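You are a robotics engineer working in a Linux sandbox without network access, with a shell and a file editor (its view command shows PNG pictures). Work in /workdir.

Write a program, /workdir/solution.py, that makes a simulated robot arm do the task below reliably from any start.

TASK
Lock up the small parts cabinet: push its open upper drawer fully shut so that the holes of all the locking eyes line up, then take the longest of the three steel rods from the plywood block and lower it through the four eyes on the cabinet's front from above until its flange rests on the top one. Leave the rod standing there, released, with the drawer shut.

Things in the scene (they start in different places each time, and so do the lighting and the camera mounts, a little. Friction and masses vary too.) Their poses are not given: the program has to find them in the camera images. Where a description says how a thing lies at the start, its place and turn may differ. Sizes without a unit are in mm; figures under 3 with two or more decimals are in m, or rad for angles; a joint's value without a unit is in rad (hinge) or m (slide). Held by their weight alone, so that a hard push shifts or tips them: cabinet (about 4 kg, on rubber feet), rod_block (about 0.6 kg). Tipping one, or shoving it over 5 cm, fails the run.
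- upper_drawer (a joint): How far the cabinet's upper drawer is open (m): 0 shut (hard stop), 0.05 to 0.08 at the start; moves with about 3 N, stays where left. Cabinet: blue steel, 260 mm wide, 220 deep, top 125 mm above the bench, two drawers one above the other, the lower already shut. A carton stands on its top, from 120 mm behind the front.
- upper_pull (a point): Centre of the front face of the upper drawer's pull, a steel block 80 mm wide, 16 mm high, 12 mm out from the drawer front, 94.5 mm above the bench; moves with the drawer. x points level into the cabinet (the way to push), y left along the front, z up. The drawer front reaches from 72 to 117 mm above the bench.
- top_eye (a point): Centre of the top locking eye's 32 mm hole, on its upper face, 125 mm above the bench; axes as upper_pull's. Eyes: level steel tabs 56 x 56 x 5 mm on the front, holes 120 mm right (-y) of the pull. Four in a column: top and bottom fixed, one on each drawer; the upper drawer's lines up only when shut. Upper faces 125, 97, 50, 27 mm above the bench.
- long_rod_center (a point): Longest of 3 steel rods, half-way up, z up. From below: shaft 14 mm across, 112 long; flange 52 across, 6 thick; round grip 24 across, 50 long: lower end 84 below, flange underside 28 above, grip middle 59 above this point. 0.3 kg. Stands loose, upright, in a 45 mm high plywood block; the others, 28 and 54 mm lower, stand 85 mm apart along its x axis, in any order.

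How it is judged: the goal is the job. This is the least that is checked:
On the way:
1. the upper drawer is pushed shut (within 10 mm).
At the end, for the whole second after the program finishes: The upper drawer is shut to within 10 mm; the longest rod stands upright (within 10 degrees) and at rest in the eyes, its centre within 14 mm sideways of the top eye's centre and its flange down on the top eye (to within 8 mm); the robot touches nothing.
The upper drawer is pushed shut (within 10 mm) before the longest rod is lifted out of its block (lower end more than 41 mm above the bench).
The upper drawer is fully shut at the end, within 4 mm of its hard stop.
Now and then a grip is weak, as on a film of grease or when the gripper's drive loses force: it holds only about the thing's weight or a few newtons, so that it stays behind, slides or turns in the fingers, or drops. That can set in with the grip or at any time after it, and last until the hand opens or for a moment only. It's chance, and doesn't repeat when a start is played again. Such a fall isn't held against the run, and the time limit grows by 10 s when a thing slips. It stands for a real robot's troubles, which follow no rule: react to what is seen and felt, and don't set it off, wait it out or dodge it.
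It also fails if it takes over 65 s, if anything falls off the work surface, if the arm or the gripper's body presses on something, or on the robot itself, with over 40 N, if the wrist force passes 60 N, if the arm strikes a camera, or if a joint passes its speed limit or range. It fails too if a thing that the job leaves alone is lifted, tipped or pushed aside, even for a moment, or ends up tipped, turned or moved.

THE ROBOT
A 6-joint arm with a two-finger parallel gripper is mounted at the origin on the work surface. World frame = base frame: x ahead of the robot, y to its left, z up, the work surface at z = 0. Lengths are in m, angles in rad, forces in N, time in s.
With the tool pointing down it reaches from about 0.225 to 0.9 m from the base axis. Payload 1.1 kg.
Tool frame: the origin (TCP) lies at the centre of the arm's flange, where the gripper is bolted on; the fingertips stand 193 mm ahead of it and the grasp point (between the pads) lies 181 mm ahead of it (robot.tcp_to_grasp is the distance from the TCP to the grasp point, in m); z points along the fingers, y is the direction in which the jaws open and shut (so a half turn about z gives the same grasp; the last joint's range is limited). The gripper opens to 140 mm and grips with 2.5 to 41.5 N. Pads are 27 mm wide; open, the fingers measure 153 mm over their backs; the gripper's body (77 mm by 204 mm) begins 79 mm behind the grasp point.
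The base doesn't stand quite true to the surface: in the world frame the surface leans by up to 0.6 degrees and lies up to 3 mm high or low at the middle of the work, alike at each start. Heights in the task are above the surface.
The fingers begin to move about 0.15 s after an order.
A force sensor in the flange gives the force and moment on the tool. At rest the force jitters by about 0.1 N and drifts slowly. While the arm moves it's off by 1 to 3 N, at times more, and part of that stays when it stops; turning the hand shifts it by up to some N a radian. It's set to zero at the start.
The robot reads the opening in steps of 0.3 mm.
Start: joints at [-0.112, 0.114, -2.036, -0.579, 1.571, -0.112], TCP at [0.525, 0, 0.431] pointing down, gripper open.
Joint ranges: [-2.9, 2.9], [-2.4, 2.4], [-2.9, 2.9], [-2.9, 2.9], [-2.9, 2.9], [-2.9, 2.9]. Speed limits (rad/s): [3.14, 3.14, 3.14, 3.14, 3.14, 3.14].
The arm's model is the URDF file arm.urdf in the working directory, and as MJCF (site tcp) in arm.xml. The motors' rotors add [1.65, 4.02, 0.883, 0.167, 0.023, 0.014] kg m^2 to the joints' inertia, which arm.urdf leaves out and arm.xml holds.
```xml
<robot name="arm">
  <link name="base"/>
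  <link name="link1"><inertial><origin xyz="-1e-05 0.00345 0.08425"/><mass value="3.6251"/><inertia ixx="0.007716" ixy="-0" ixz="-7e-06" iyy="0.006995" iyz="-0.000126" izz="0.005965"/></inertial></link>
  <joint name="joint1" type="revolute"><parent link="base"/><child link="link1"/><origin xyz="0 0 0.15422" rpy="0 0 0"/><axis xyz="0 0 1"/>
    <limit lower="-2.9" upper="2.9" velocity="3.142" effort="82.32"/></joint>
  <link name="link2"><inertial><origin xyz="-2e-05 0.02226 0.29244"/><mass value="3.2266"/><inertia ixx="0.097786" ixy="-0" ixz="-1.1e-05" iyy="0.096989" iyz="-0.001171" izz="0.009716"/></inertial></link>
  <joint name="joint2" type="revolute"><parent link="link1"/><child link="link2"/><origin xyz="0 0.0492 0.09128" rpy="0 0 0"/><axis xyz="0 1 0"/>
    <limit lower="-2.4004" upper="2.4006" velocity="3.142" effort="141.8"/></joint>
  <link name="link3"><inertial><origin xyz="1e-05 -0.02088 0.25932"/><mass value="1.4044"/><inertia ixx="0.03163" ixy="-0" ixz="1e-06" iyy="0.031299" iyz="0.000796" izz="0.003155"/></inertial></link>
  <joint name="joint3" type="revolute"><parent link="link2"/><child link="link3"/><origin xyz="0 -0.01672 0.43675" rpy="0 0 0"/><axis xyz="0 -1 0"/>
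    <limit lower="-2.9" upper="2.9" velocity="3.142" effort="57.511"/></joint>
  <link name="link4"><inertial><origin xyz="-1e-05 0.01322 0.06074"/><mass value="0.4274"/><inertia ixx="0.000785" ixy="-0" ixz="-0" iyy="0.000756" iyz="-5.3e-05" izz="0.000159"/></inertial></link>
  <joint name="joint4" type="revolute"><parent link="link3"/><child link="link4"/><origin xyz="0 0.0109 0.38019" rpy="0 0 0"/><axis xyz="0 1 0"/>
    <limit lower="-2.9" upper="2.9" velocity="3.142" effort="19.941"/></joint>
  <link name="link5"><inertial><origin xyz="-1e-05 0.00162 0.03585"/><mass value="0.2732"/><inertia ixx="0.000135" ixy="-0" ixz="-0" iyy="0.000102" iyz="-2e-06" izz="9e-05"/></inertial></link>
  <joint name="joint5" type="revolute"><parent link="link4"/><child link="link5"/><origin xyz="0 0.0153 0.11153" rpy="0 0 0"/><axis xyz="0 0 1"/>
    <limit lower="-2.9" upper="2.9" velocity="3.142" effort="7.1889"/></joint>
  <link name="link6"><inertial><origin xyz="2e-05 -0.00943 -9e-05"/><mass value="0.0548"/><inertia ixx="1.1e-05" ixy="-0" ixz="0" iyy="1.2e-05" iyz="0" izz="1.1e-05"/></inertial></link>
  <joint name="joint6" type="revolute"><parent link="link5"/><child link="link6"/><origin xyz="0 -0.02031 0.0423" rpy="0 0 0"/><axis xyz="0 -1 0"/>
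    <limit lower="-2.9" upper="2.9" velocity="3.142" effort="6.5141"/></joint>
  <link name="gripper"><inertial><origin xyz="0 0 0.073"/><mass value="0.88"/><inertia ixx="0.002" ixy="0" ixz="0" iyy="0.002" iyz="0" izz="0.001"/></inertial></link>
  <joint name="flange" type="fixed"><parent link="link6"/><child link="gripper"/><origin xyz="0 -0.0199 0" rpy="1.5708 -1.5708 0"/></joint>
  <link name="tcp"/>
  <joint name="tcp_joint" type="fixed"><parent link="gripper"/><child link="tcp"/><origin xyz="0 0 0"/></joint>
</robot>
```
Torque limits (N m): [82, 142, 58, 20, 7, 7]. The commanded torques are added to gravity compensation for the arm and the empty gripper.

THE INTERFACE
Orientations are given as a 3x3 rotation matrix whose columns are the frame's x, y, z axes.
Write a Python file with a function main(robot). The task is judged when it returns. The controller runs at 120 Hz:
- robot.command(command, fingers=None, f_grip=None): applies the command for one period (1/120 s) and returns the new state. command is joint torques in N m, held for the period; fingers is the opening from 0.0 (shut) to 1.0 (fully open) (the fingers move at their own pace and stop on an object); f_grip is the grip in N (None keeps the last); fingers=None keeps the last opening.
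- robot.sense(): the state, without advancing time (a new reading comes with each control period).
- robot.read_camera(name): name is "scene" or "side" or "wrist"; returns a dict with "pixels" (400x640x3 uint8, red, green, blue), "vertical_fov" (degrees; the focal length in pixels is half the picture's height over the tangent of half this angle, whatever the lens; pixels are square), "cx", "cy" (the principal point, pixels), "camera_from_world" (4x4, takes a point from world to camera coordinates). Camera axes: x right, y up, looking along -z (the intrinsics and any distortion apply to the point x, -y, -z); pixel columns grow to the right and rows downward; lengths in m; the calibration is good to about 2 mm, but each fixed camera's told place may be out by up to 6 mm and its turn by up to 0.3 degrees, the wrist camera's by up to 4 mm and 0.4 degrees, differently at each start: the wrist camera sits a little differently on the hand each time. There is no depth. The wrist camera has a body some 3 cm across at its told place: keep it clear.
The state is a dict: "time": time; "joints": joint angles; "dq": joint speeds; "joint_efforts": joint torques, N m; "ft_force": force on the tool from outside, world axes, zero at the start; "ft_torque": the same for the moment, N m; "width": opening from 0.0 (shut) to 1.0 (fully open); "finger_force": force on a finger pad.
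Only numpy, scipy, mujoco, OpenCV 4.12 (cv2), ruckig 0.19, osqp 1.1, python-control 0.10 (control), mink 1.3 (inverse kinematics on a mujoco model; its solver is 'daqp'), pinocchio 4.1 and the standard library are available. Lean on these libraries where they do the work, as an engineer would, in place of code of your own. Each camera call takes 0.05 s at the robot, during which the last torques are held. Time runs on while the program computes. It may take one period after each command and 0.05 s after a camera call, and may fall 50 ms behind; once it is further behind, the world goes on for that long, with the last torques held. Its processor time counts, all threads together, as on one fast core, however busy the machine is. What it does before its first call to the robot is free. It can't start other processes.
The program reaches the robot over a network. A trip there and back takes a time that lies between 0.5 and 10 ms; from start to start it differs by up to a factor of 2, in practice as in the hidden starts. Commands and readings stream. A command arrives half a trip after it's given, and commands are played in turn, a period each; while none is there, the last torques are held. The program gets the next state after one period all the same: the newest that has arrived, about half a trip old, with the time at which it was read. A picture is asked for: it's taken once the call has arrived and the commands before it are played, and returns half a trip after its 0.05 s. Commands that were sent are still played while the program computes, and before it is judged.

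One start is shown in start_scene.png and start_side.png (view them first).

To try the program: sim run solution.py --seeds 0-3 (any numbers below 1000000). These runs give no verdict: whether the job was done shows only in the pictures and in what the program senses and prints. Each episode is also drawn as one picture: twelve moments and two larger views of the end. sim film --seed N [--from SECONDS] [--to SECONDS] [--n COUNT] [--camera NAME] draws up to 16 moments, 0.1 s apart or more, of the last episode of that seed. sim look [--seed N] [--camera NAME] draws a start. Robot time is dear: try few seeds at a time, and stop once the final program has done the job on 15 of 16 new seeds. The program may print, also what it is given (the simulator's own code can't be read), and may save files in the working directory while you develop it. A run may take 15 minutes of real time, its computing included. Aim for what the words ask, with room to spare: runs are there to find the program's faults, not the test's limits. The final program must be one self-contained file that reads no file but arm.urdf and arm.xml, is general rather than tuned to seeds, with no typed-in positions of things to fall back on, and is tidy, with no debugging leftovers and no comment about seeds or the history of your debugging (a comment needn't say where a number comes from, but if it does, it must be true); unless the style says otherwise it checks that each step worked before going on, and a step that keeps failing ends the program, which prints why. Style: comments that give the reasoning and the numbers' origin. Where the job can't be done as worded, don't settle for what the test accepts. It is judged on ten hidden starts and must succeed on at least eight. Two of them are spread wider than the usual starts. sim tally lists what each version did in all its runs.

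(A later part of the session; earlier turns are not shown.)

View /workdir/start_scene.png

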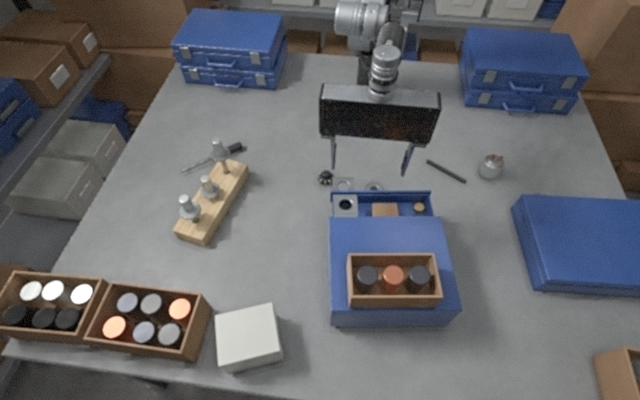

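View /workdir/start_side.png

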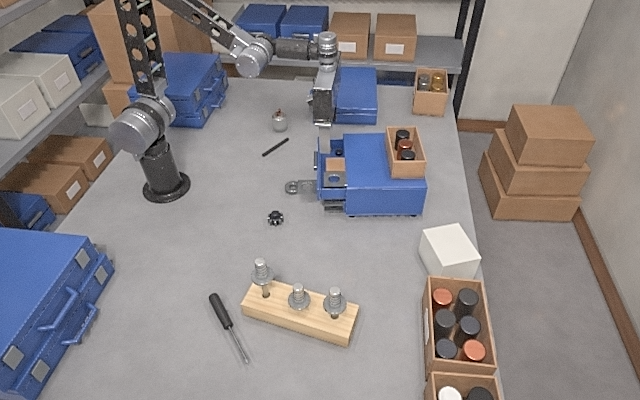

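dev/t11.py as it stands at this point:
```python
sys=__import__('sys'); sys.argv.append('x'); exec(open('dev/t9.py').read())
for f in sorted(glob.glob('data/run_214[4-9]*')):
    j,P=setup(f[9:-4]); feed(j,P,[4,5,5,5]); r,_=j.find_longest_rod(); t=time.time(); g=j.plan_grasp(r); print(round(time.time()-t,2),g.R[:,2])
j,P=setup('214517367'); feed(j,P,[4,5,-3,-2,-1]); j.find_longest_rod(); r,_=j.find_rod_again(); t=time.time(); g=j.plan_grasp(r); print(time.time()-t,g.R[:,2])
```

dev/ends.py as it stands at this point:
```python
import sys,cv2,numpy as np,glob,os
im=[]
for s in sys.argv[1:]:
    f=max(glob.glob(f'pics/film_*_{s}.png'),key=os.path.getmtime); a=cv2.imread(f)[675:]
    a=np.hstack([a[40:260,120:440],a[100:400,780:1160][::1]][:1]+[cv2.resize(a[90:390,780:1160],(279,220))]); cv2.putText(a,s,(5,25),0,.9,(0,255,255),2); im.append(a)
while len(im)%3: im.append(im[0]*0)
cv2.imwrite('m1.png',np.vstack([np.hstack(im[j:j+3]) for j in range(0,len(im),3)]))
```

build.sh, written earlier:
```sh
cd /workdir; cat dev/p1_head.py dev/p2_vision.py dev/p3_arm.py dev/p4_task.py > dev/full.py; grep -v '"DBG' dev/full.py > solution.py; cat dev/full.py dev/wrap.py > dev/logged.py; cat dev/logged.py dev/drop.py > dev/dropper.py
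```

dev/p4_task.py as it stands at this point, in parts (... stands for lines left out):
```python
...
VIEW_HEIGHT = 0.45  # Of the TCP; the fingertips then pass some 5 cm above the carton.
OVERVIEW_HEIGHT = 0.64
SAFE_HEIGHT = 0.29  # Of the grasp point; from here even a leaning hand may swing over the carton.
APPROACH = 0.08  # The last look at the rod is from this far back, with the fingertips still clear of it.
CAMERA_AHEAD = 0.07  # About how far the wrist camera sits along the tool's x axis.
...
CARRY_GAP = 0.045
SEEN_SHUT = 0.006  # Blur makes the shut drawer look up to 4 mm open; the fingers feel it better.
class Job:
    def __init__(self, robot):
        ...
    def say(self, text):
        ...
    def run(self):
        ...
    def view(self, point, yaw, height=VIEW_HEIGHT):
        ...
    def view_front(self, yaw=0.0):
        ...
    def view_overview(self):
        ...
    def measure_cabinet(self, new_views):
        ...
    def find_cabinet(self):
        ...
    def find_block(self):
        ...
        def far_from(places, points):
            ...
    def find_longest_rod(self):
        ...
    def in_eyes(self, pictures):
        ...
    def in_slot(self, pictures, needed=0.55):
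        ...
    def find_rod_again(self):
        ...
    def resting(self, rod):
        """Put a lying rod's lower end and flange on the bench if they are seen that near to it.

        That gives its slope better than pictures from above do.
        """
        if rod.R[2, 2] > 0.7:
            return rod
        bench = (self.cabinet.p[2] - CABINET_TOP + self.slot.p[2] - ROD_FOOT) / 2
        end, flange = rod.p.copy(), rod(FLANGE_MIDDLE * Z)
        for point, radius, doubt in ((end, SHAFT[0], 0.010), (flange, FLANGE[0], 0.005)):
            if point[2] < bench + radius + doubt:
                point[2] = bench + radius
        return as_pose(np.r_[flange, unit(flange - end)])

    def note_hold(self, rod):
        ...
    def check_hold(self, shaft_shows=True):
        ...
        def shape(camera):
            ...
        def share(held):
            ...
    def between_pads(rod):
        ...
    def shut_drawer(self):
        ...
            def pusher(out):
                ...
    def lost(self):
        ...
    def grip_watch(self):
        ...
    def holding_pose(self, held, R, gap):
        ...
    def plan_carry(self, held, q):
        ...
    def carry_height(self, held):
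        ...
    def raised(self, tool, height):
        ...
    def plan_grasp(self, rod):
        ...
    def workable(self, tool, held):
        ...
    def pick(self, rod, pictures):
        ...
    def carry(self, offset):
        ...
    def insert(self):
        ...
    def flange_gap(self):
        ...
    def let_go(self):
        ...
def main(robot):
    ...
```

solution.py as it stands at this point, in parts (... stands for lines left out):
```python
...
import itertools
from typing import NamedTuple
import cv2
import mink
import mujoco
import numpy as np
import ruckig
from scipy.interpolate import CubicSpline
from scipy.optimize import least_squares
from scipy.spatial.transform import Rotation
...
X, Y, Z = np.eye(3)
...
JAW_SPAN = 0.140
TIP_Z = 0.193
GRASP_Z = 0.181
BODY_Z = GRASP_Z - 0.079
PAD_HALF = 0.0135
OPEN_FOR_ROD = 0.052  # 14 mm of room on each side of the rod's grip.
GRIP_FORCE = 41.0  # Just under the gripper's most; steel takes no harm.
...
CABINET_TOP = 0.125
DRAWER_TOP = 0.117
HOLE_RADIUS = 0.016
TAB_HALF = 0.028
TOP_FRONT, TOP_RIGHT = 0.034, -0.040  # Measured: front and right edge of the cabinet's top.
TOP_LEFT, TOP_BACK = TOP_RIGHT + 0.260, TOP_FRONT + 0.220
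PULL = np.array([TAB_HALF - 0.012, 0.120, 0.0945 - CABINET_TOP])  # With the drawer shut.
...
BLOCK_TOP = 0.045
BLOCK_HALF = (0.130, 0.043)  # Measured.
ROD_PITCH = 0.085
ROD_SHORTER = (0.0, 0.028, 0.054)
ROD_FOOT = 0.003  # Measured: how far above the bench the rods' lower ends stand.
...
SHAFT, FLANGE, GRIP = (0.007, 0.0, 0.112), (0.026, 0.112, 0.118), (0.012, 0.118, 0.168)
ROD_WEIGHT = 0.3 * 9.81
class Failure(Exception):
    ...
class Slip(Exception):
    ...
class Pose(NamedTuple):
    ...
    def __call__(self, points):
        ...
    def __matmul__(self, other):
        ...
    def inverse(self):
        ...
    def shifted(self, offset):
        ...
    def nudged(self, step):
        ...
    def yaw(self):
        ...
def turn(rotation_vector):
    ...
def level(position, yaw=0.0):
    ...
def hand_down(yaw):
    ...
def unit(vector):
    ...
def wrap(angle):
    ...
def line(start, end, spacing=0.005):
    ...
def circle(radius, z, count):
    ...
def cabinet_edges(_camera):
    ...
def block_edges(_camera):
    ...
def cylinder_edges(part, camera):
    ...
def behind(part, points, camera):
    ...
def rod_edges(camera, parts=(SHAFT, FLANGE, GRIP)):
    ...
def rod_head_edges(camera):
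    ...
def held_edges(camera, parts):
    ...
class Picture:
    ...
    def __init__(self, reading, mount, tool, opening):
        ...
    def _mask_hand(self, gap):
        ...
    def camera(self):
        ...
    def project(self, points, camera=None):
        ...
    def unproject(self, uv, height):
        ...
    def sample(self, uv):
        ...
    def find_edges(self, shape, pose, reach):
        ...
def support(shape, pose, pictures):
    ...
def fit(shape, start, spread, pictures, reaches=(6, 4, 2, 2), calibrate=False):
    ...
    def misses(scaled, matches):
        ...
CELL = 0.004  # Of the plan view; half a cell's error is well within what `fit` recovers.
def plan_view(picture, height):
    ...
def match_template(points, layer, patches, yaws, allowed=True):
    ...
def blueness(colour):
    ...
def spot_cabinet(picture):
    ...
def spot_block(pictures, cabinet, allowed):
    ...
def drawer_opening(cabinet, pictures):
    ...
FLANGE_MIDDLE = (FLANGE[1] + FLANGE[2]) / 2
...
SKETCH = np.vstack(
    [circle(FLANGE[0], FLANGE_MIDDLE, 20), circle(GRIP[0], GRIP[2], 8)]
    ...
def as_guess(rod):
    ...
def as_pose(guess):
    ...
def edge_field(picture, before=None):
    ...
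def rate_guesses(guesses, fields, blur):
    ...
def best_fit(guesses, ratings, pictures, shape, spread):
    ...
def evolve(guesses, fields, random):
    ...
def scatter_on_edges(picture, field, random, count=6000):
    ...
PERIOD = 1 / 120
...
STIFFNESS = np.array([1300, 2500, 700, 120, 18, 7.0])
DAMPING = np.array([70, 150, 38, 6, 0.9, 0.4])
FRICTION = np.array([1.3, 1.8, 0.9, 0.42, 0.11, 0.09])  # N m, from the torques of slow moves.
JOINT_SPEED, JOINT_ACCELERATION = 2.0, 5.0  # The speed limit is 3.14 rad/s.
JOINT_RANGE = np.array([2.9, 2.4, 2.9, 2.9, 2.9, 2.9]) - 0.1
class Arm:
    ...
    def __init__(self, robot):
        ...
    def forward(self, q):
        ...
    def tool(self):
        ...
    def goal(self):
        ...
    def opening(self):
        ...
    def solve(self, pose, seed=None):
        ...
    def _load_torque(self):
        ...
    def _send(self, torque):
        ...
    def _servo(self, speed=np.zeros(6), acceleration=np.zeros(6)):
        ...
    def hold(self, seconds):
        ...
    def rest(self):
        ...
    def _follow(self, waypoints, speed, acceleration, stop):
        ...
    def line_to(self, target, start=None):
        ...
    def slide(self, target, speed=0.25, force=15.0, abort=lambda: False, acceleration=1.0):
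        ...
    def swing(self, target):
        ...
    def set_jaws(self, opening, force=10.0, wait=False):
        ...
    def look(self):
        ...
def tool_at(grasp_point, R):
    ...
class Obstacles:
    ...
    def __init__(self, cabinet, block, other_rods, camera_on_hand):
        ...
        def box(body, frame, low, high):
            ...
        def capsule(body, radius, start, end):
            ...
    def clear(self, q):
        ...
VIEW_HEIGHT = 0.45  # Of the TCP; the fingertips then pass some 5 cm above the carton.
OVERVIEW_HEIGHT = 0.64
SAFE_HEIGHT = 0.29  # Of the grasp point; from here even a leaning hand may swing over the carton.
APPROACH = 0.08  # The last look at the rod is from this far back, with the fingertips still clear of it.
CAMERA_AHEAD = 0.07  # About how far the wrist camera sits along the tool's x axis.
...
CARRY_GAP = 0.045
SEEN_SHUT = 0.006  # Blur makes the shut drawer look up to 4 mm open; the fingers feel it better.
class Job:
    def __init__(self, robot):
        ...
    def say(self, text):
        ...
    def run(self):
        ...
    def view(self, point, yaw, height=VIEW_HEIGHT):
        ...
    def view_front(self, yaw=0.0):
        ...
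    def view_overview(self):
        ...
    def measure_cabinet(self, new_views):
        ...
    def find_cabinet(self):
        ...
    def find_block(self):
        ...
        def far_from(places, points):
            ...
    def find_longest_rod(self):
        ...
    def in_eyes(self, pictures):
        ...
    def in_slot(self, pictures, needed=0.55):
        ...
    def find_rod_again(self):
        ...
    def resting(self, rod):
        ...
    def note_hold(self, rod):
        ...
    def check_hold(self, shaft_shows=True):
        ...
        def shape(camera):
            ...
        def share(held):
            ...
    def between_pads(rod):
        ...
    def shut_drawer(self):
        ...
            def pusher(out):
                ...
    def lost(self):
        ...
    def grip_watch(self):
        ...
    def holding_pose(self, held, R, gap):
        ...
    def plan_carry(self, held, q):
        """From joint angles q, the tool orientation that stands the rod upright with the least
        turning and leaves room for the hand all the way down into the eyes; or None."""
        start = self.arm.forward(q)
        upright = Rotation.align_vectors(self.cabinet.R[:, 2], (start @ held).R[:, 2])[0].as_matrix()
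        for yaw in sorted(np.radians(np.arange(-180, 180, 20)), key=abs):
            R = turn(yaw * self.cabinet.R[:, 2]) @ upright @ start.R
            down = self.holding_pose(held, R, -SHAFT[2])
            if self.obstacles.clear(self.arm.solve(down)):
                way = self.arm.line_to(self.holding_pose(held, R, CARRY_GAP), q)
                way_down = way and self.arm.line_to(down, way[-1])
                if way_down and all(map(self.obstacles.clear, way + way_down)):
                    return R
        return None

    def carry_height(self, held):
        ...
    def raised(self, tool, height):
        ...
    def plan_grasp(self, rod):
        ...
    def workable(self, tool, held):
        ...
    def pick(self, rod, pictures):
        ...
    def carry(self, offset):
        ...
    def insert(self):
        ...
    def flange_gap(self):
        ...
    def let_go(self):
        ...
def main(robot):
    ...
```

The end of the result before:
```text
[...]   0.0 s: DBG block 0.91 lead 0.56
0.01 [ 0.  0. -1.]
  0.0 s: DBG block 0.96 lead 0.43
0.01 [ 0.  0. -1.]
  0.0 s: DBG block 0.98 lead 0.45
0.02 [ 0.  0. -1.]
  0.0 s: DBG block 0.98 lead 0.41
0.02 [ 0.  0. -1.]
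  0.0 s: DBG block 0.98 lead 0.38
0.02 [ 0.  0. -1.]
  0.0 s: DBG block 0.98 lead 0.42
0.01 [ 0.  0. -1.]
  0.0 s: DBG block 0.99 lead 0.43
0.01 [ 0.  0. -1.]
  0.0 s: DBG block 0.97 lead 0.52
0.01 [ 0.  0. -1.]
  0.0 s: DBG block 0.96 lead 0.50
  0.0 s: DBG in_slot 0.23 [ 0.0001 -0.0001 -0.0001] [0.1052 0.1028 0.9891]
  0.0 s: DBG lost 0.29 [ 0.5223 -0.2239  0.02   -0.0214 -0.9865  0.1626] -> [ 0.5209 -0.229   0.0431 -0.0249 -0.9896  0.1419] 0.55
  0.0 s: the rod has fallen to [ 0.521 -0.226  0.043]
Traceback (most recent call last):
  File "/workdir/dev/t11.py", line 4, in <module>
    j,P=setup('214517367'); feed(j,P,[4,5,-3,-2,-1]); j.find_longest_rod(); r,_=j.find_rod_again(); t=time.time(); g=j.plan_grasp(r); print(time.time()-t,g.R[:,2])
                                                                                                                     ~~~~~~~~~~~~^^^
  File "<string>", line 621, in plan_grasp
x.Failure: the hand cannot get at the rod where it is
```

```bash
cd /workdir; cat > dev/t12.py <<'E'
sys=__import__('sys'); sys.argv.append('x'); exec(open('dev/t9.py').read())
j,P=setup('214517367'); feed(j,P,[4,5,-3,-2,-1]); j.find_longest_rod(); r,pics=j.find_rod_again()
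r2=as_pose(np.r_[0.5217,-0.2278,0.042,unit(np.array([-.037,-.948,.315]))])
print(support(rod_edges,r,pics),support(rod_edges,r2,pics))
cv2.imwrite('m0.png',np.vstack([np.hstack([draw(p,[(rod_edges,a)],4)[500:1000,900:1800] for p in pics]) for a in (r,r2)]))
o=j.obstacles
def hits(q):
    o.clear(q); return [(a,b,round(1000*mujoco.mj_geomDistance(o.model,o.data,a,b,.01,None))) for a,b in o.pairs if mujoco.mj_geomDistance(o.model,o.data,a,b,.01,None)<.004]
print([(i,o.model.geom(i).bodyid[0]) for i in range(o.model.ngeom)])
for rod in (r,r2):
  for sl in (60,70,80,90):
   for back in (0,.007):
    a=np.radians(sl); g=tool_at((.123+.012*np.cos(a)+.0165*np.sin(a))*Z,hand_down(np.pi)@turn(-a*Y))@level(-back*Z); t=rod@g; q=j.arm.solve(t)
    up=j.raised(t,.31); way=j.arm.line_to(up,q)
    print(sl,back,t.R[:,2],hits(q),[hits(w) for w in way[1:4]],j.plan_carry(g.inverse(),way[-1]) is not None)
E
python dev/t12.py
```

View /workdir/m0.png

```text
  0.0 s: DBG block 0.96 lead 0.50
  0.0 s: longest rod at [ 0.533 -0.316  0.003]
  0.0 s: DBG in_slot 0.23 [ 0.0001 -0.0001 -0.0001] [0.1052 0.1028 0.9891]
  0.0 s: DBG lost 0.29 [ 0.5223 -0.2239  0.02   -0.0214 -0.9865  0.1626] -> [ 0.5209 -0.229   0.0431 -0.0249 -0.9896  0.1419] 0.55
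  0.0 s: the rod has fallen to [ 0.521 -0.226  0.043]
0.5548232029177987 0.5510652217517563
[(0, np.int32(0)), (1, np.int32(0)), (2, np.int32(0)), (3, np.int32(0)), (4, np.int32(0)), (5, np.int32(0)), (6, np.int32(0)), (7, np.int32(0)), (8, np.int32(0)), (9, np.int32(3)), (10, np.int32(4)), (11, np.int32(7)), (12, np.int32(7)), (13, np.int32(7)), (14, np.int32(7))]
60 0 [ 0.0094  0.372  -0.9282] [(11, 5, 0), (11, 6, -37), (11, 8, -16), (12, 4, 2), (13, 4, 2)] [[(11, 6, -10)], [], []] True
60 0.007 [ 0.0094  0.372  -0.9282] [(11, 6, -33), (11, 8, -9), (12, 4, 2), (13, 4, 2)] [[(11, 6, -3)], [], []] True
70 0 [ 0.0052  0.2052 -0.9787] [(11, 6, -18), (11, 8, -5), (12, 4, 0), (13, 4, 3)] [[(11, 6, 1)], [], []] True
70 0.007 [ 0.0052  0.2052 -0.9787] [(11, 6, -18), (11, 8, 1), (12, 4, 3), (13, 4, 3)] [[(11, 6, 0)], [], []] True
80 0 [ 0.0008  0.0322 -0.9995] [(11, 6, 1), (13, 4, 4)] [[], [], []] False
80 0.007 [ 0.0008  0.0322 -0.9995] [(11, 6, 1), (13, 4, 4)] [[], [], []] False
90 0 [-0.0036 -0.1418 -0.9899] [(13, 4, 4)] [[], [], []] False
90 0.007 [-0.0036 -0.1418 -0.9899] [] [[], [], []] False
60 0 [ 0.0079  0.2015 -0.9795] [(11, 6, -14), (11, 8, -1)] [[], [], []] True
60 0.007 [ 0.0079  0.2015 -0.9795] [(11, 6, -14)] [[], [], []] True
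70 0 [ 0.0011  0.0285 -0.9996] [(11, 6, 3)] [[], [], []] True
70 0.007 [ 0.0011  0.0285 -0.9996] [(11, 6, 0)] [[], [], []] True
80 0 [-0.0057 -0.1454 -0.9894] [] [[], [], []] False
80 0.007 [-0.0057 -0.1454 -0.9894] [] [[], [], []] False
90 0 [-0.0123 -0.3149 -0.9491] [] [[], [], []] False
90 0.007 [-0.0123 -0.3149 -0.9491] [] [[], [], []] False
```

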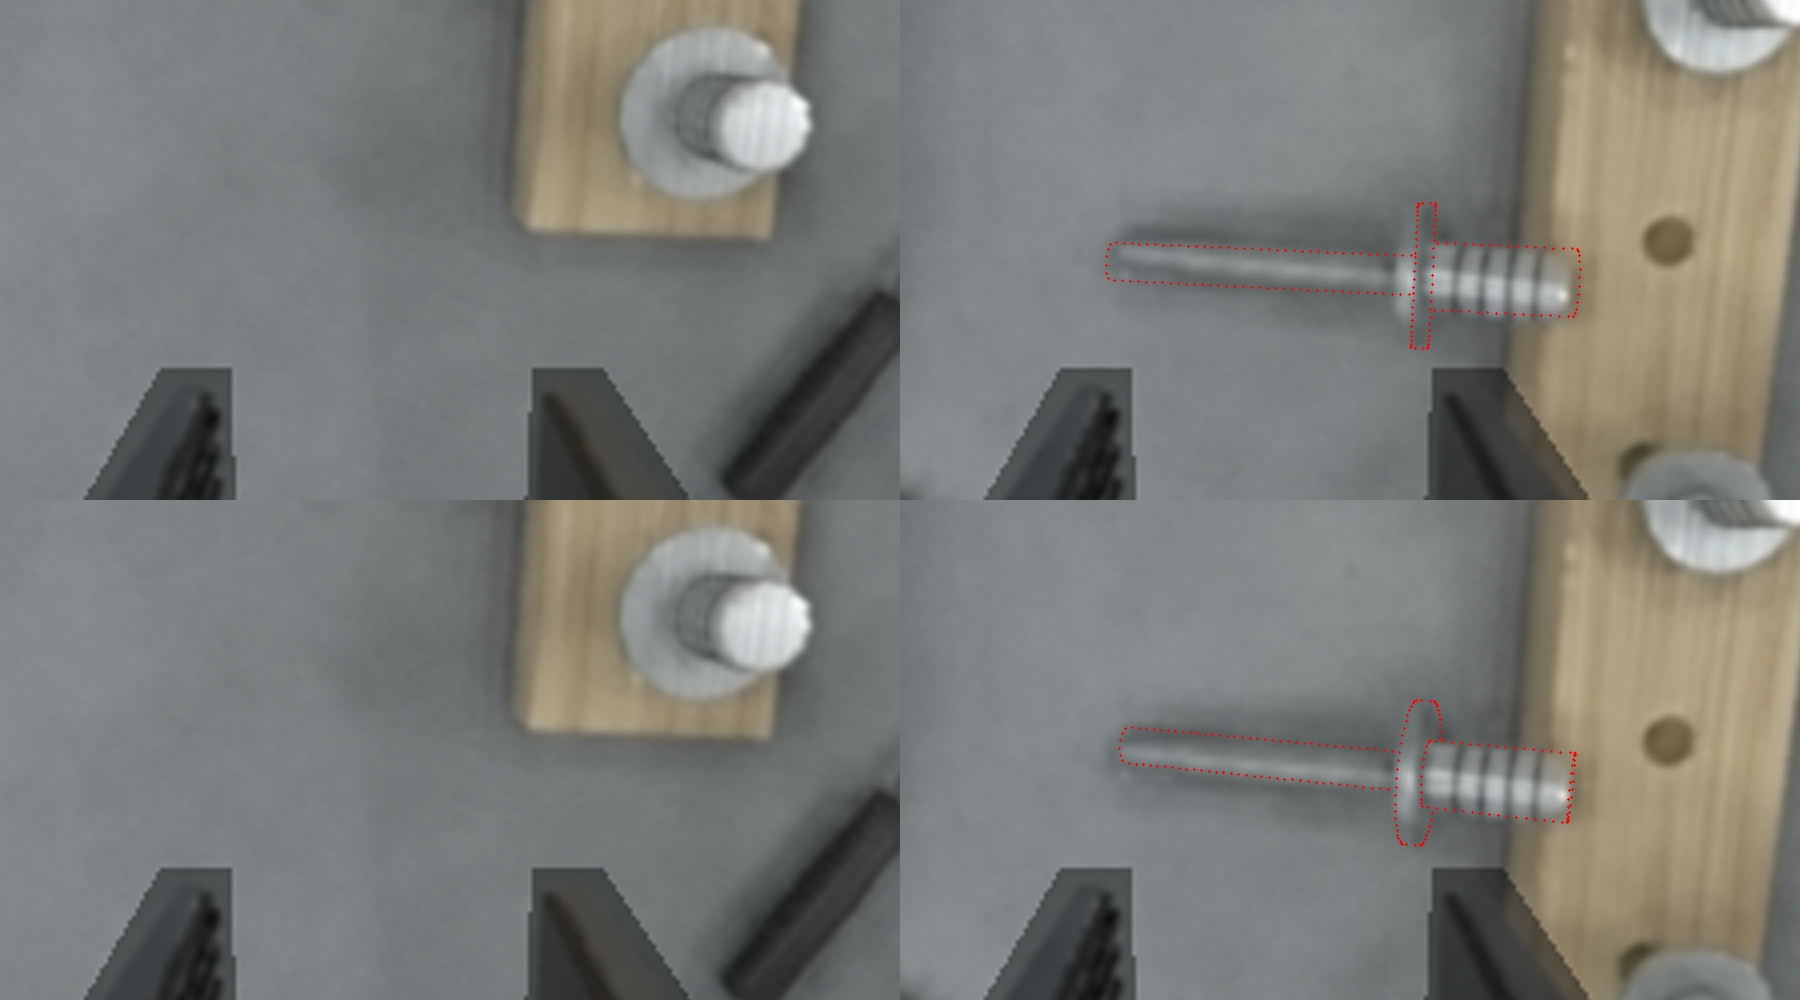

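```bash
cd /workdir; sed -i 's/(end, SHAFT\[0\], 0.010)/(end, SHAFT[0], 0.025)/' dev/p4_task.py; cat >> dev/t12.py <<'E'
print('----'); rod=r2; a=np.radians(80); g=tool_at((.123+.012*np.cos(a)+.0165*np.sin(a))*Z,hand_down(np.pi)@turn(-a*Y)); held=g.inverse(); q=j.arm.solve(j.raised(rod@g,.31)); print(q)
start=j.arm.forward(q); upright = Rotation.align_vectors(j.cabinet.R[:, 2], (start @ held).R[:, 2])[0].as_matrix()
for yaw in np.radians(np.arange(-180,180,10)):
    R=turn(yaw*Z)@upright@start.R; d=j.holding_pose(held,R,-.112); qq=j.arm.solve(d); way=j.arm.line_to(j.holding_pose(held,R,.045),q); w2=way and j.arm.line_to(d,way[-1])
    print(round(np.degrees(yaw)),R[:,2].round(2),None if qq is None else (qq.round(2),hits(qq)),bool(way),bool(w2),w2 and [h for w in way+w2 for h in hits(w)][:3])
E
python dev/t12.py | sed -n '/----/,$p;3,5p'
```

```text
  0.0 s: DBG in_slot 0.23 [ 0.0001 -0.0001 -0.0001] [0.1052 0.1028 0.9891]
  0.0 s: DBG lost 0.29 [ 0.5223 -0.2239  0.02   -0.0214 -0.9865  0.1626] -> [ 0.5209 -0.229   0.0431 -0.0249 -0.9896  0.1419] 0.55
  0.0 s: the rod has fallen to [ 0.521 -0.226  0.043]
----
[-0.5036  0.1486 -1.8528 -0.4964  1.4403 -2.0397]
-180 [ 0.04  0.98 -0.17] (array([-0.43,  0.52, -1.93,  0.27,  2.71,  0.38]), []) True True []
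-170 [-0.14  0.98 -0.17] (array([-0.4 ,  0.59, -1.77,  0.45,  2.58,  0.27]), []) True True []
-160 [-0.3   0.94 -0.17] (array([-0.36,  0.66, -1.63,  0.58,  2.45,  0.2 ]), [(11, 1, -1)]) True True [(11, 1, -1)]
-150 [-0.46  0.87 -0.17] (array([-0.32,  0.72, -1.51,  0.68,  2.32,  0.16]), [(11, 1, -1), (11, 3, -12)]) True True [(11, 3, -12), (11, 3, -12), (11, 1, -1)]
-140 [-0.61  0.78 -0.17] (array([-0.27,  0.77, -1.4 ,  0.76,  2.19,  0.12]), [(11, 1, -1), (11, 3, -33)]) True True [(11, 3, -24), (11, 3, -33), (11, 1, -1)]
-130 [-0.73  0.66 -0.17] (array([-0.23,  0.83, -1.3 ,  0.82,  2.07,  0.09]), [(11, 1, -1), (11, 3, -57)]) True True [(11, 3, -23), (11, 3, -54), (11, 1, -1)]
-120 [-0.83  0.52 -0.17] (array([-0.18,  0.87, -1.21,  0.88,  1.95,  0.06]), [(11, 1, -1), (11, 3, -69), (14, 1, -1), (14, 3, 1)]) True True [(14, 3, -1), (11, 3, -22), (14, 3, -1)]
-110 [-0.91  0.37 -0.17] (array([-0.12,  0.9 , -1.14,  0.92,  1.83,  0.04]), [(11, 1, -1), (11, 3, -62), (14, 1, -29), (14, 3, -19), (10, 3, -28)]) True True [(14, 3, -5), (14, 3, -29), (11, 3, -20)]
-100 [-0.96  0.21 -0.17] (array([-0.07,  0.93, -1.08,  0.96,  1.71,  0.02]), [(11, 1, -1), (11, 3, -50), (14, 1, -41), (14, 3, -19), (10, 3, -66)]) True True [(14, 3, -5), (14, 3, -36), (11, 3, -17)]
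-90 [-0.98  0.04 -0.17] (array([-0.02,  0.95, -1.05,  0.97,  1.59, -0.  ]), [(11, 1, -1), (11, 3, -46), (14, 1, -40), (14, 3, -20), (10, 3, -78)]) True True [(14, 3, -5), (14, 3, -36), (11, 3, -18)]
-80 [-0.98 -0.14 -0.17] (array([ 0.03,  0.95, -1.05,  0.97,  1.47, -0.02]), [(11, 1, -1), (11, 3, -57), (14, 1, -40), (14, 3, -20), (10, 3, -78)]) True True [(14, 3, -5), (14, 3, -36), (11, 3, -20)]
-70 [-0.94 -0.3  -0.17] (array([ 0.08,  0.94, -1.06,  0.96,  1.35, -0.04]), [(11, 1, -1), (11, 3, -70), (14, 1, -40), (14, 3, -20), (10, 3, -78)]) True True [(14, 3, -5), (11, 3, 0), (14, 3, -36)]
-60 [-0.87 -0.46 -0.17] (array([ 0.13,  0.92, -1.11,  0.93,  1.22, -0.07]), [(11, 1, -1), (11, 3, -70), (14, 1, -40), (14, 3, -18), (10, 3, -78)]) True True [(14, 3, -4), (14, 3, -23), (11, 3, -25)]
-50 [-0.78 -0.61 -0.17] (array([ 0.18,  0.89, -1.17,  0.89,  1.1 , -0.09]), [(11, 1, -1), (11, 3, -63), (14, 1, -40), (14, 3, -1), (10, 3, -73)]) True True [(14, 3, -3), (11, 3, -25), (14, 3, -3)]
-40 [-0.66 -0.73 -0.17] (array([ 0.23,  0.85, -1.25,  0.84,  0.98, -0.12]), [(11, 1, -1), (11, 3, -50), (14, 1, -40), (10, 3, -45)]) True True [(11, 3, 0), (11, 3, -24), (10, 3, -13)]
-30 [-0.52 -0.83 -0.17] (array([ 0.28,  0.8 , -1.35,  0.76,  0.85, -0.16]), [(11, 1, -1), (11, 3, -31), (14, 1, -40), (10, 3, -12)]) True True [(11, 3, -21), (11, 3, -31), (14, 1, -9)]
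-20 [-0.37 -0.91 -0.17] (array([ 0.32,  0.75, -1.46,  0.67,  0.72, -0.2 ]), [(11, 1, -1), (11, 3, -6), (14, 1, -40)]) True True [(11, 3, -6), (11, 3, -6), (14, 1, -9)]
-10 [-0.21 -0.96 -0.17] (array([ 0.35,  0.68, -1.59,  0.55,  0.59, -0.27]), [(11, 1, -1), (14, 1, -25)]) True True [(14, 1, -9), (11, 1, -1), (14, 1, -25)]
0 [-0.04 -0.98 -0.17] (array([ 0.38,  0.62, -1.74,  0.38,  0.45, -0.37]), [(11, 1, -1)]) True True [(11, 1, -1)]
10 [ 0.14 -0.98 -0.17] (array([ 0.4 ,  0.55, -1.93,  0.09,  0.32, -0.56]), [(11, 1, -1)]) True True [(11, 1, -1)]
20 [ 0.3  -0.94 -0.17] (array([ 0.42,  0.54, -2.18, -0.61,  0.2 , -1.02]), [(11, 1, -1)]) True True [(11, 1, -1)]
30 [ 0.46 -0.87 -0.17] (array([ 0.42,  0.9 , -2.27, -1.98,  0.18, -1.95]), [(11, 1, -1)]) True True [(11, 1, -1)]
40 [ 0.61 -0.78 -0.17] (array([ 0.41,  1.1 , -2.15, -2.65,  0.31, -2.57]), [(11, 1, -1), (11, 9, -8)]) True True [(11, 9, -2), (11, 9, -2), (11, 9, -3)]
50 [ 0.73 -0.66 -0.17] None False False None
60 [ 0.83 -0.52 -0.17] None False False None
70 [ 0.91 -0.37 -0.17] None False False None
80 [ 0.96 -0.21 -0.17] None False False None
90 [ 0.98 -0.04 -0.17] None False False None
100 [ 0.98  0.14 -0.17] None False False None
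110 [ 0.94  0.3  -0.17] None False False None
120 [ 0.87  0.46 -0.17] None False False None
130 [ 0.78  0.61 -0.17] None False False None
140 [ 0.66  0.73 -0.17] None False False None
150 [ 0.52  0.83 -0.17] None False False None
160 [ 0.37  0.91 -0.17] None False False None
170 [ 0.21  0.96 -0.17] None False False None
```

```bash
cd /workdir; sed -i 's/np.arange(-180, 180, 20)/np.arange(-180, 180, 10)/' dev/p4_task.py; sh dev/build.sh; python dev/t11.py | tail -2; sim run solution.py --seeds 100-107
```

```text
  0.0 s: the rod has fallen to [ 0.521 -0.226  0.043]
0.052831172943115234 [ 0.9848 -0.     -0.1736]
seed 100: ran (27.79 s, 0.82 s of it while the program computed)
  peaks (forces smoothed over 0.04 s; joint_speed as a share of its limit): {'wrist_N': 9.32, 'joint_speed': 0.64}
  printed:
      4.7 s: top eye at [0.517 0.116 0.123], cabinet turned -0.19 rad
      4.7 s: drawer 79 mm open
     11.2 s: drawer shut: its stop was felt 0.3 mm from where it should be
     14.0 s: longest rod at [ 0.51  -0.158  0.003]
     17.5 s: rod gripped
     23.3 s: flange on the top eye
     26.5 s: done: drawer shut, rod in the eyes 1 mm off centre
seed 101: ran (26.79 s, 0.82 s of it while the program computed)
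  peaks (forces smoothed over 0.04 s; joint_speed as a share of its limit): {'wrist_N': 9.9, 'joint_speed': 0.64}
  printed:
      5.0 s: top eye at [ 0.615 -0.076  0.122], cabinet turned 0.04 rad
      5.0 s: drawer 61 mm open
     11.3 s: drawer shut: its stop was felt 0.6 mm from where it should be
     13.8 s: longest rod at [ 0.514 -0.29   0.003]
     17.0 s: rod gripped
     22.6 s: flange on the top eye
     25.5 s: done: drawer shut, rod in the eyes 1 mm off centre
seed 102: ran (27.97 s, 0.78 s of it while the program computed)
  peaks (forces smoothed over 0.04 s; joint_speed as a share of its limit): {'wrist_N': 10.92, 'joint_speed': 0.64}
  printed:
      4.9 s: top eye at [ 0.479 -0.016  0.12 ], cabinet turned -0.08 rad
      4.9 s: drawer 73 mm open
     11.3 s: drawer shut: its stop was felt 0.0 mm from where it should be
     14.0 s: longest rod at [ 0.565 -0.357  0.   ]
     17.5 s: rod gripped
     23.5 s: flange on the top eye
     26.7 s: done: drawer shut, rod in the eyes 2 mm off centre
seed 103: ran (26.83 s, 0.81 s of it while the program computed)
  peaks (forces smoothed over 0.04 s; joint_speed as a share of its limit): {'wrist_N': 11.93, 'joint_speed': 0.64}
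  printed:
      5.0 s: top eye at [ 0.507 -0.046  0.121], cabinet turned 0.15 rad
      5.0 s: drawer 76 mm open
     11.6 s: drawer shut: its stop was felt 0.4 mm from where it should be
     13.9 s: longest rod at [ 0.422 -0.21   0.001]
     17.1 s: rod gripped
     22.7 s: flange on the top eye
     25.5 s: done: drawer shut, rod in the eyes 2 mm off centre
seed 104: ran (28.6 s, 0.78 s of it while the program computed)
  peaks (forces smoothed over 0.04 s; joint_speed as a share of its limit): {'wrist_N': 9.72, 'joint_speed': 0.64}
  printed:
      4.6 s: top eye at [0.546 0.172 0.122], cabinet turned -0.15 rad
      4.6 s: drawer 63 mm open
     10.9 s: drawer shut: its stop was felt 0.4 mm from where it should be
     14.1 s: longest rod at [ 0.505 -0.371  0.003]
     17.7 s: rod gripped
     24.2 s: flange on the top eye
     27.3 s: done: drawer shut, rod in the eyes 1 mm off centre
seed 105: ran (27.97 s, 0.8 s of it while the program computed)
  peaks (forces smoothed over 0.04 s; joint_speed as a share of its limit): {'wrist_N': 11.49, 'joint_speed': 0.64}
  printed:
      4.9 s: top eye at [0.513 0.053 0.123], cabinet turned 0.01 rad
      4.9 s: drawer 65 mm open
     11.2 s: drawer shut: its stop was felt 0.0 mm from where it should be
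     14.1 s: longest rod at [ 0.439 -0.359  0.003]
     17.6 s: rod gripped
     23.8 s: flange on the top eye
     26.7 s: done: drawer shut, rod in the eyes 2 mm off centre
seed 106: ran (27.66 s, 0.8 s of it while the program computed)
  peaks (forces smoothed over 0.04 s; joint_speed as a share of its limit): {'wrist_N': 11.56, 'joint_speed': 0.64}
  printed:
      4.8 s: top eye at [0.532 0.028 0.125], cabinet turned -0.02 rad
      4.8 s: drawer 79 mm open
     11.3 s: drawer shut: its stop was felt 0.7 mm from where it should be
     14.0 s: longest rod at [ 0.599 -0.261  0.002]
     17.5 s: rod gripped
     23.5 s: flange on the top eye
     26.4 s: done: drawer shut, rod in the eyes 3 mm off centre
seed 107: ran (27.84 s, 0.78 s of it while the program computed)
  peaks (forces smoothed over 0.04 s; joint_speed as a share of its limit): {'wrist_N': 11.56, 'joint_speed': 0.64}
  printed:
      4.9 s: top eye at [ 0.596 -0.011  0.121], cabinet turned 0.10 rad
      4.9 s: drawer 66 mm open
     11.3 s: drawer shut: its stop was felt 0.8 mm from where it should be
     14.1 s: longest rod at [ 0.463 -0.365  0.003]
     17.6 s: rod gripped
     23.7 s: flange on the top eye
     26.5 s: done: drawer shut, rod in the eyes 1 mm off centre
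seed 100 drawn, picture: /workdir/pics/film_32_100.png
seed 101 drawn, picture: /workdir/pics/film_32_101.png
seed 102 drawn, picture: /workdir/pics/film_32_102.png
seed 103 drawn, picture: /workdir/pics/film_32_103.png
seed 104 drawn, picture: /workdir/pics/film_32_104.png
seed 105 drawn, picture: /workdir/pics/film_32_105.png
seed 106 drawn, picture: /workdir/pics/film_32_106.png
seed 107 drawn, picture: /workdir/pics/film_32_107.png
8 run
```

```bash
cd /workdir; sim run solution.py --seeds 108-115 | grep -v -e printed -e drawn; python dev/ends.py $(seq 100 115)
```

View /workdir/m1.png

```text
seed 108: ran (28.37 s, 0.8 s of it while the program computed)
  peaks (forces smoothed over 0.04 s; joint_speed as a share of its limit): {'wrist_N': 10.48, 'joint_speed': 0.64}
      4.8 s: top eye at [0.499 0.063 0.121], cabinet turned -0.06 rad
      4.8 s: drawer 60 mm open
     11.1 s: drawer shut: its stop was felt 0.2 mm from where it should be
     14.0 s: longest rod at [ 0.41  -0.37   0.001]
     17.6 s: rod gripped
     23.9 s: flange on the top eye
     27.1 s: done: drawer shut, rod in the eyes 2 mm off centre
seed 109: ran (27.87 s, 0.82 s of it while the program computed)
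  peaks (forces smoothed over 0.04 s; joint_speed as a share of its limit): {'wrist_N': 11.37, 'joint_speed': 0.64}
      4.8 s: top eye at [0.512 0.116 0.124], cabinet turned -0.07 rad
      4.8 s: drawer 69 mm open
     11.2 s: drawer shut: its stop was felt 0.1 mm from where it should be
     14.0 s: longest rod at [ 0.476 -0.282  0.002]
     17.5 s: rod gripped
     23.7 s: flange on the top eye
     26.6 s: done: drawer shut, rod in the eyes 3 mm off centre
seed 110: ran (27.18 s, 0.83 s of it while the program computed)
  peaks (forces smoothed over 0.04 s; joint_speed as a share of its limit): {'wrist_N': 10.2, 'joint_speed': 0.64}
      4.8 s: top eye at [0.584 0.075 0.123], cabinet turned 0.00 rad
      4.8 s: drawer 60 mm open
     11.1 s: drawer shut: its stop was felt 0.2 mm from where it should be
     14.0 s: longest rod at [ 0.567 -0.27   0.003]
     17.2 s: rod gripped
     23.1 s: flange on the top eye
     25.9 s: done: drawer shut, rod in the eyes 2 mm off centre
seed 111: ran (27.76 s, 0.82 s of it while the program computed)
  peaks (forces smoothed over 0.04 s; joint_speed as a share of its limit): {'wrist_N': 11.1, 'joint_speed': 0.64}
      4.9 s: top eye at [0.541 0.033 0.123], cabinet turned 0.07 rad
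      4.9 s: drawer 74 mm open
     11.4 s: drawer shut: its stop was felt 0.8 mm from where it should be
     14.2 s: longest rod at [ 0.491 -0.37   0.004]
     17.5 s: rod gripped
     23.6 s: flange on the top eye
     26.5 s: done: drawer shut, rod in the eyes 2 mm off centre
seed 112: ran (28.27 s, 0.81 s of it while the program computed)
  peaks (forces smoothed over 0.04 s; joint_speed as a share of its limit): {'wrist_N': 11.19, 'joint_speed': 0.64}
      4.7 s: top eye at [0.492 0.163 0.123], cabinet turned -0.19 rad
      4.7 s: drawer 55 mm open
     10.9 s: drawer shut: its stop was felt 0.0 mm from where it should be
     13.9 s: longest rod at [ 0.611 -0.316  0.001]
     17.3 s: rod gripped
     23.8 s: flange on the top eye
     27.0 s: done: drawer shut, rod in the eyes 2 mm off centre
seed 113: ran (27.14 s, 0.78 s of it while the program computed)
  peaks (forces smoothed over 0.04 s; joint_speed as a share of its limit): {'wrist_N': 12.18, 'joint_speed': 0.64}
      5.0 s: top eye at [ 0.519 -0.054  0.122], cabinet turned 0.04 rad
      5.0 s: drawer 65 mm open
     11.3 s: drawer shut: its stop was felt 0.4 mm from where it should be
     13.9 s: longest rod at [ 0.366 -0.331  0.004]
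     17.1 s: rod gripped
     23.0 s: flange on the top eye
     25.8 s: done: drawer shut, rod in the eyes 0 mm off centre
seed 114: ran (28.22 s, 0.79 s of it while the program computed)
  peaks (forces smoothed over 0.04 s; joint_speed as a share of its limit): {'wrist_N': 10.78, 'joint_speed': 0.64}
      5.0 s: top eye at [ 0.497 -0.02   0.121], cabinet turned 0.09 rad
      5.0 s: drawer 71 mm open
     11.4 s: drawer shut: its stop was felt 0.3 mm from where it should be
     14.3 s: longest rod at [ 0.412 -0.435  0.001]
     17.6 s: rod gripped
     24.0 s: flange on the top eye
     26.9 s: done: drawer shut, rod in the eyes 2 mm off centre
seed 115: ran (27.44 s, 0.79 s of it while the program computed)
  peaks (forces smoothed over 0.04 s; joint_speed as a share of its limit): {'wrist_N': 11.06, 'joint_speed': 0.64}
      5.0 s: top eye at [ 0.522 -0.024  0.12 ], cabinet turned 0.13 rad
      5.0 s: drawer 53 mm open
     11.2 s: drawer shut: its stop was felt 0.1 mm from where it should be
     13.9 s: longest rod at [ 0.466 -0.366  0.002]
     17.4 s: rod gripped
     23.3 s: flange on the top eye
     26.1 s: done: drawer shut, rod in the eyes 1 mm off centre
8 run
```

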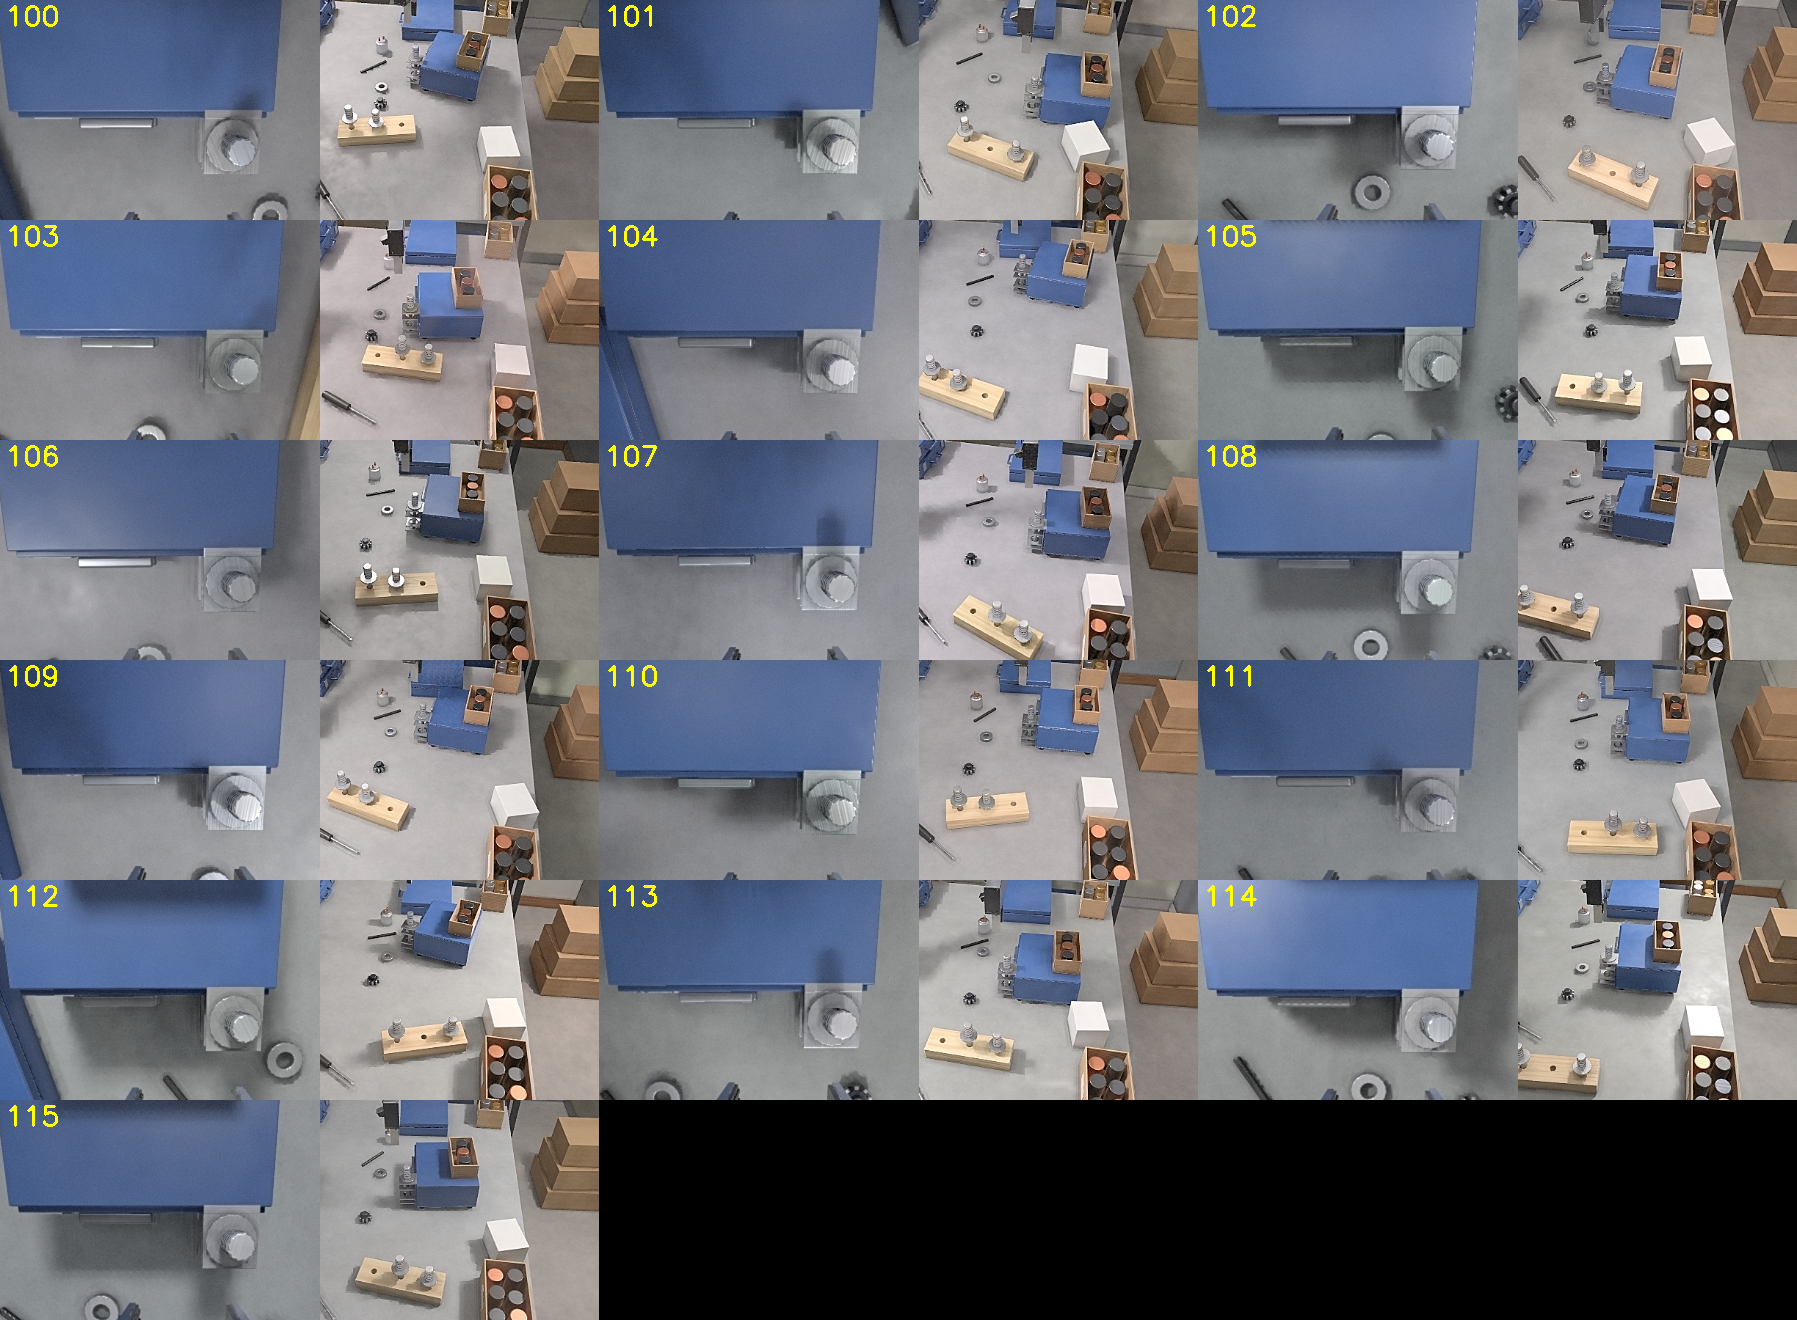

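```bash
cd /workdir; sim tally; grep -n -i -E 'DBG|seed|pickle|open\(' solution.py; python -m py_compile solution.py && wc -l solution.py; rm -f m0.png m1.png p.png
```

```text
version 1, dev/probe.py: 1 runs, on seeds 1; peak wrist force 1 N, highest fall 0 mm, largest shift of a thing to be left alone 0 mm
version 2, dev/probe.py: 2 runs, on seeds 1-2; peak wrist force 1 N, highest fall 0 mm, largest shift of a thing to be left alone 0 mm
version 3, dev/logged.py: 2 runs, on seeds 0-1; peak wrist force 13 N, highest fall 0 mm, largest shift of a thing to be left alone 13 mm
version 4, dev/logged.py: 8 runs, on seeds 2-9; peak wrist force 18 N, highest fall 0 mm, largest shift of a thing to be left alone 0 mm
version 5, dev/logged.py: 1 runs, on seeds 10; peak wrist force 11 N, highest fall 0 mm, largest shift of a thing to be left alone 0 mm
version 6, dev/dropper.py: 4 runs, on seeds 11-14; peak wrist force 12 N, highest fall 136 mm, largest shift of a thing to be left alone 0 mm
version 7, dev/dropper.py: 6 runs, on seeds 15-20; peak wrist force 12 N, highest fall 253 mm, largest shift of a thing to be left alone 3 mm
version 8, solution.py as it stands: 16 runs, on seeds 100-115; peak wrist force 12 N, highest fall 0 mm, largest shift of a thing to be left alone 0 mm
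577:    def solve(self, pose, seed=None):
578:        """Joint angles for a tool pose, or None. Without a seed: the elbow-up posture of the start."""
579:        if seed is None:
580:            seed = self.home.copy()
581:            seed[0] = np.arctan2(pose.p[1], pose.p[0])
582:            seed[5] = wrap(seed[0] - np.arctan2(pose.R[0, 1], -pose.R[1, 1]))
583:        self.configuration.update(seed)
1260 solution.py
```

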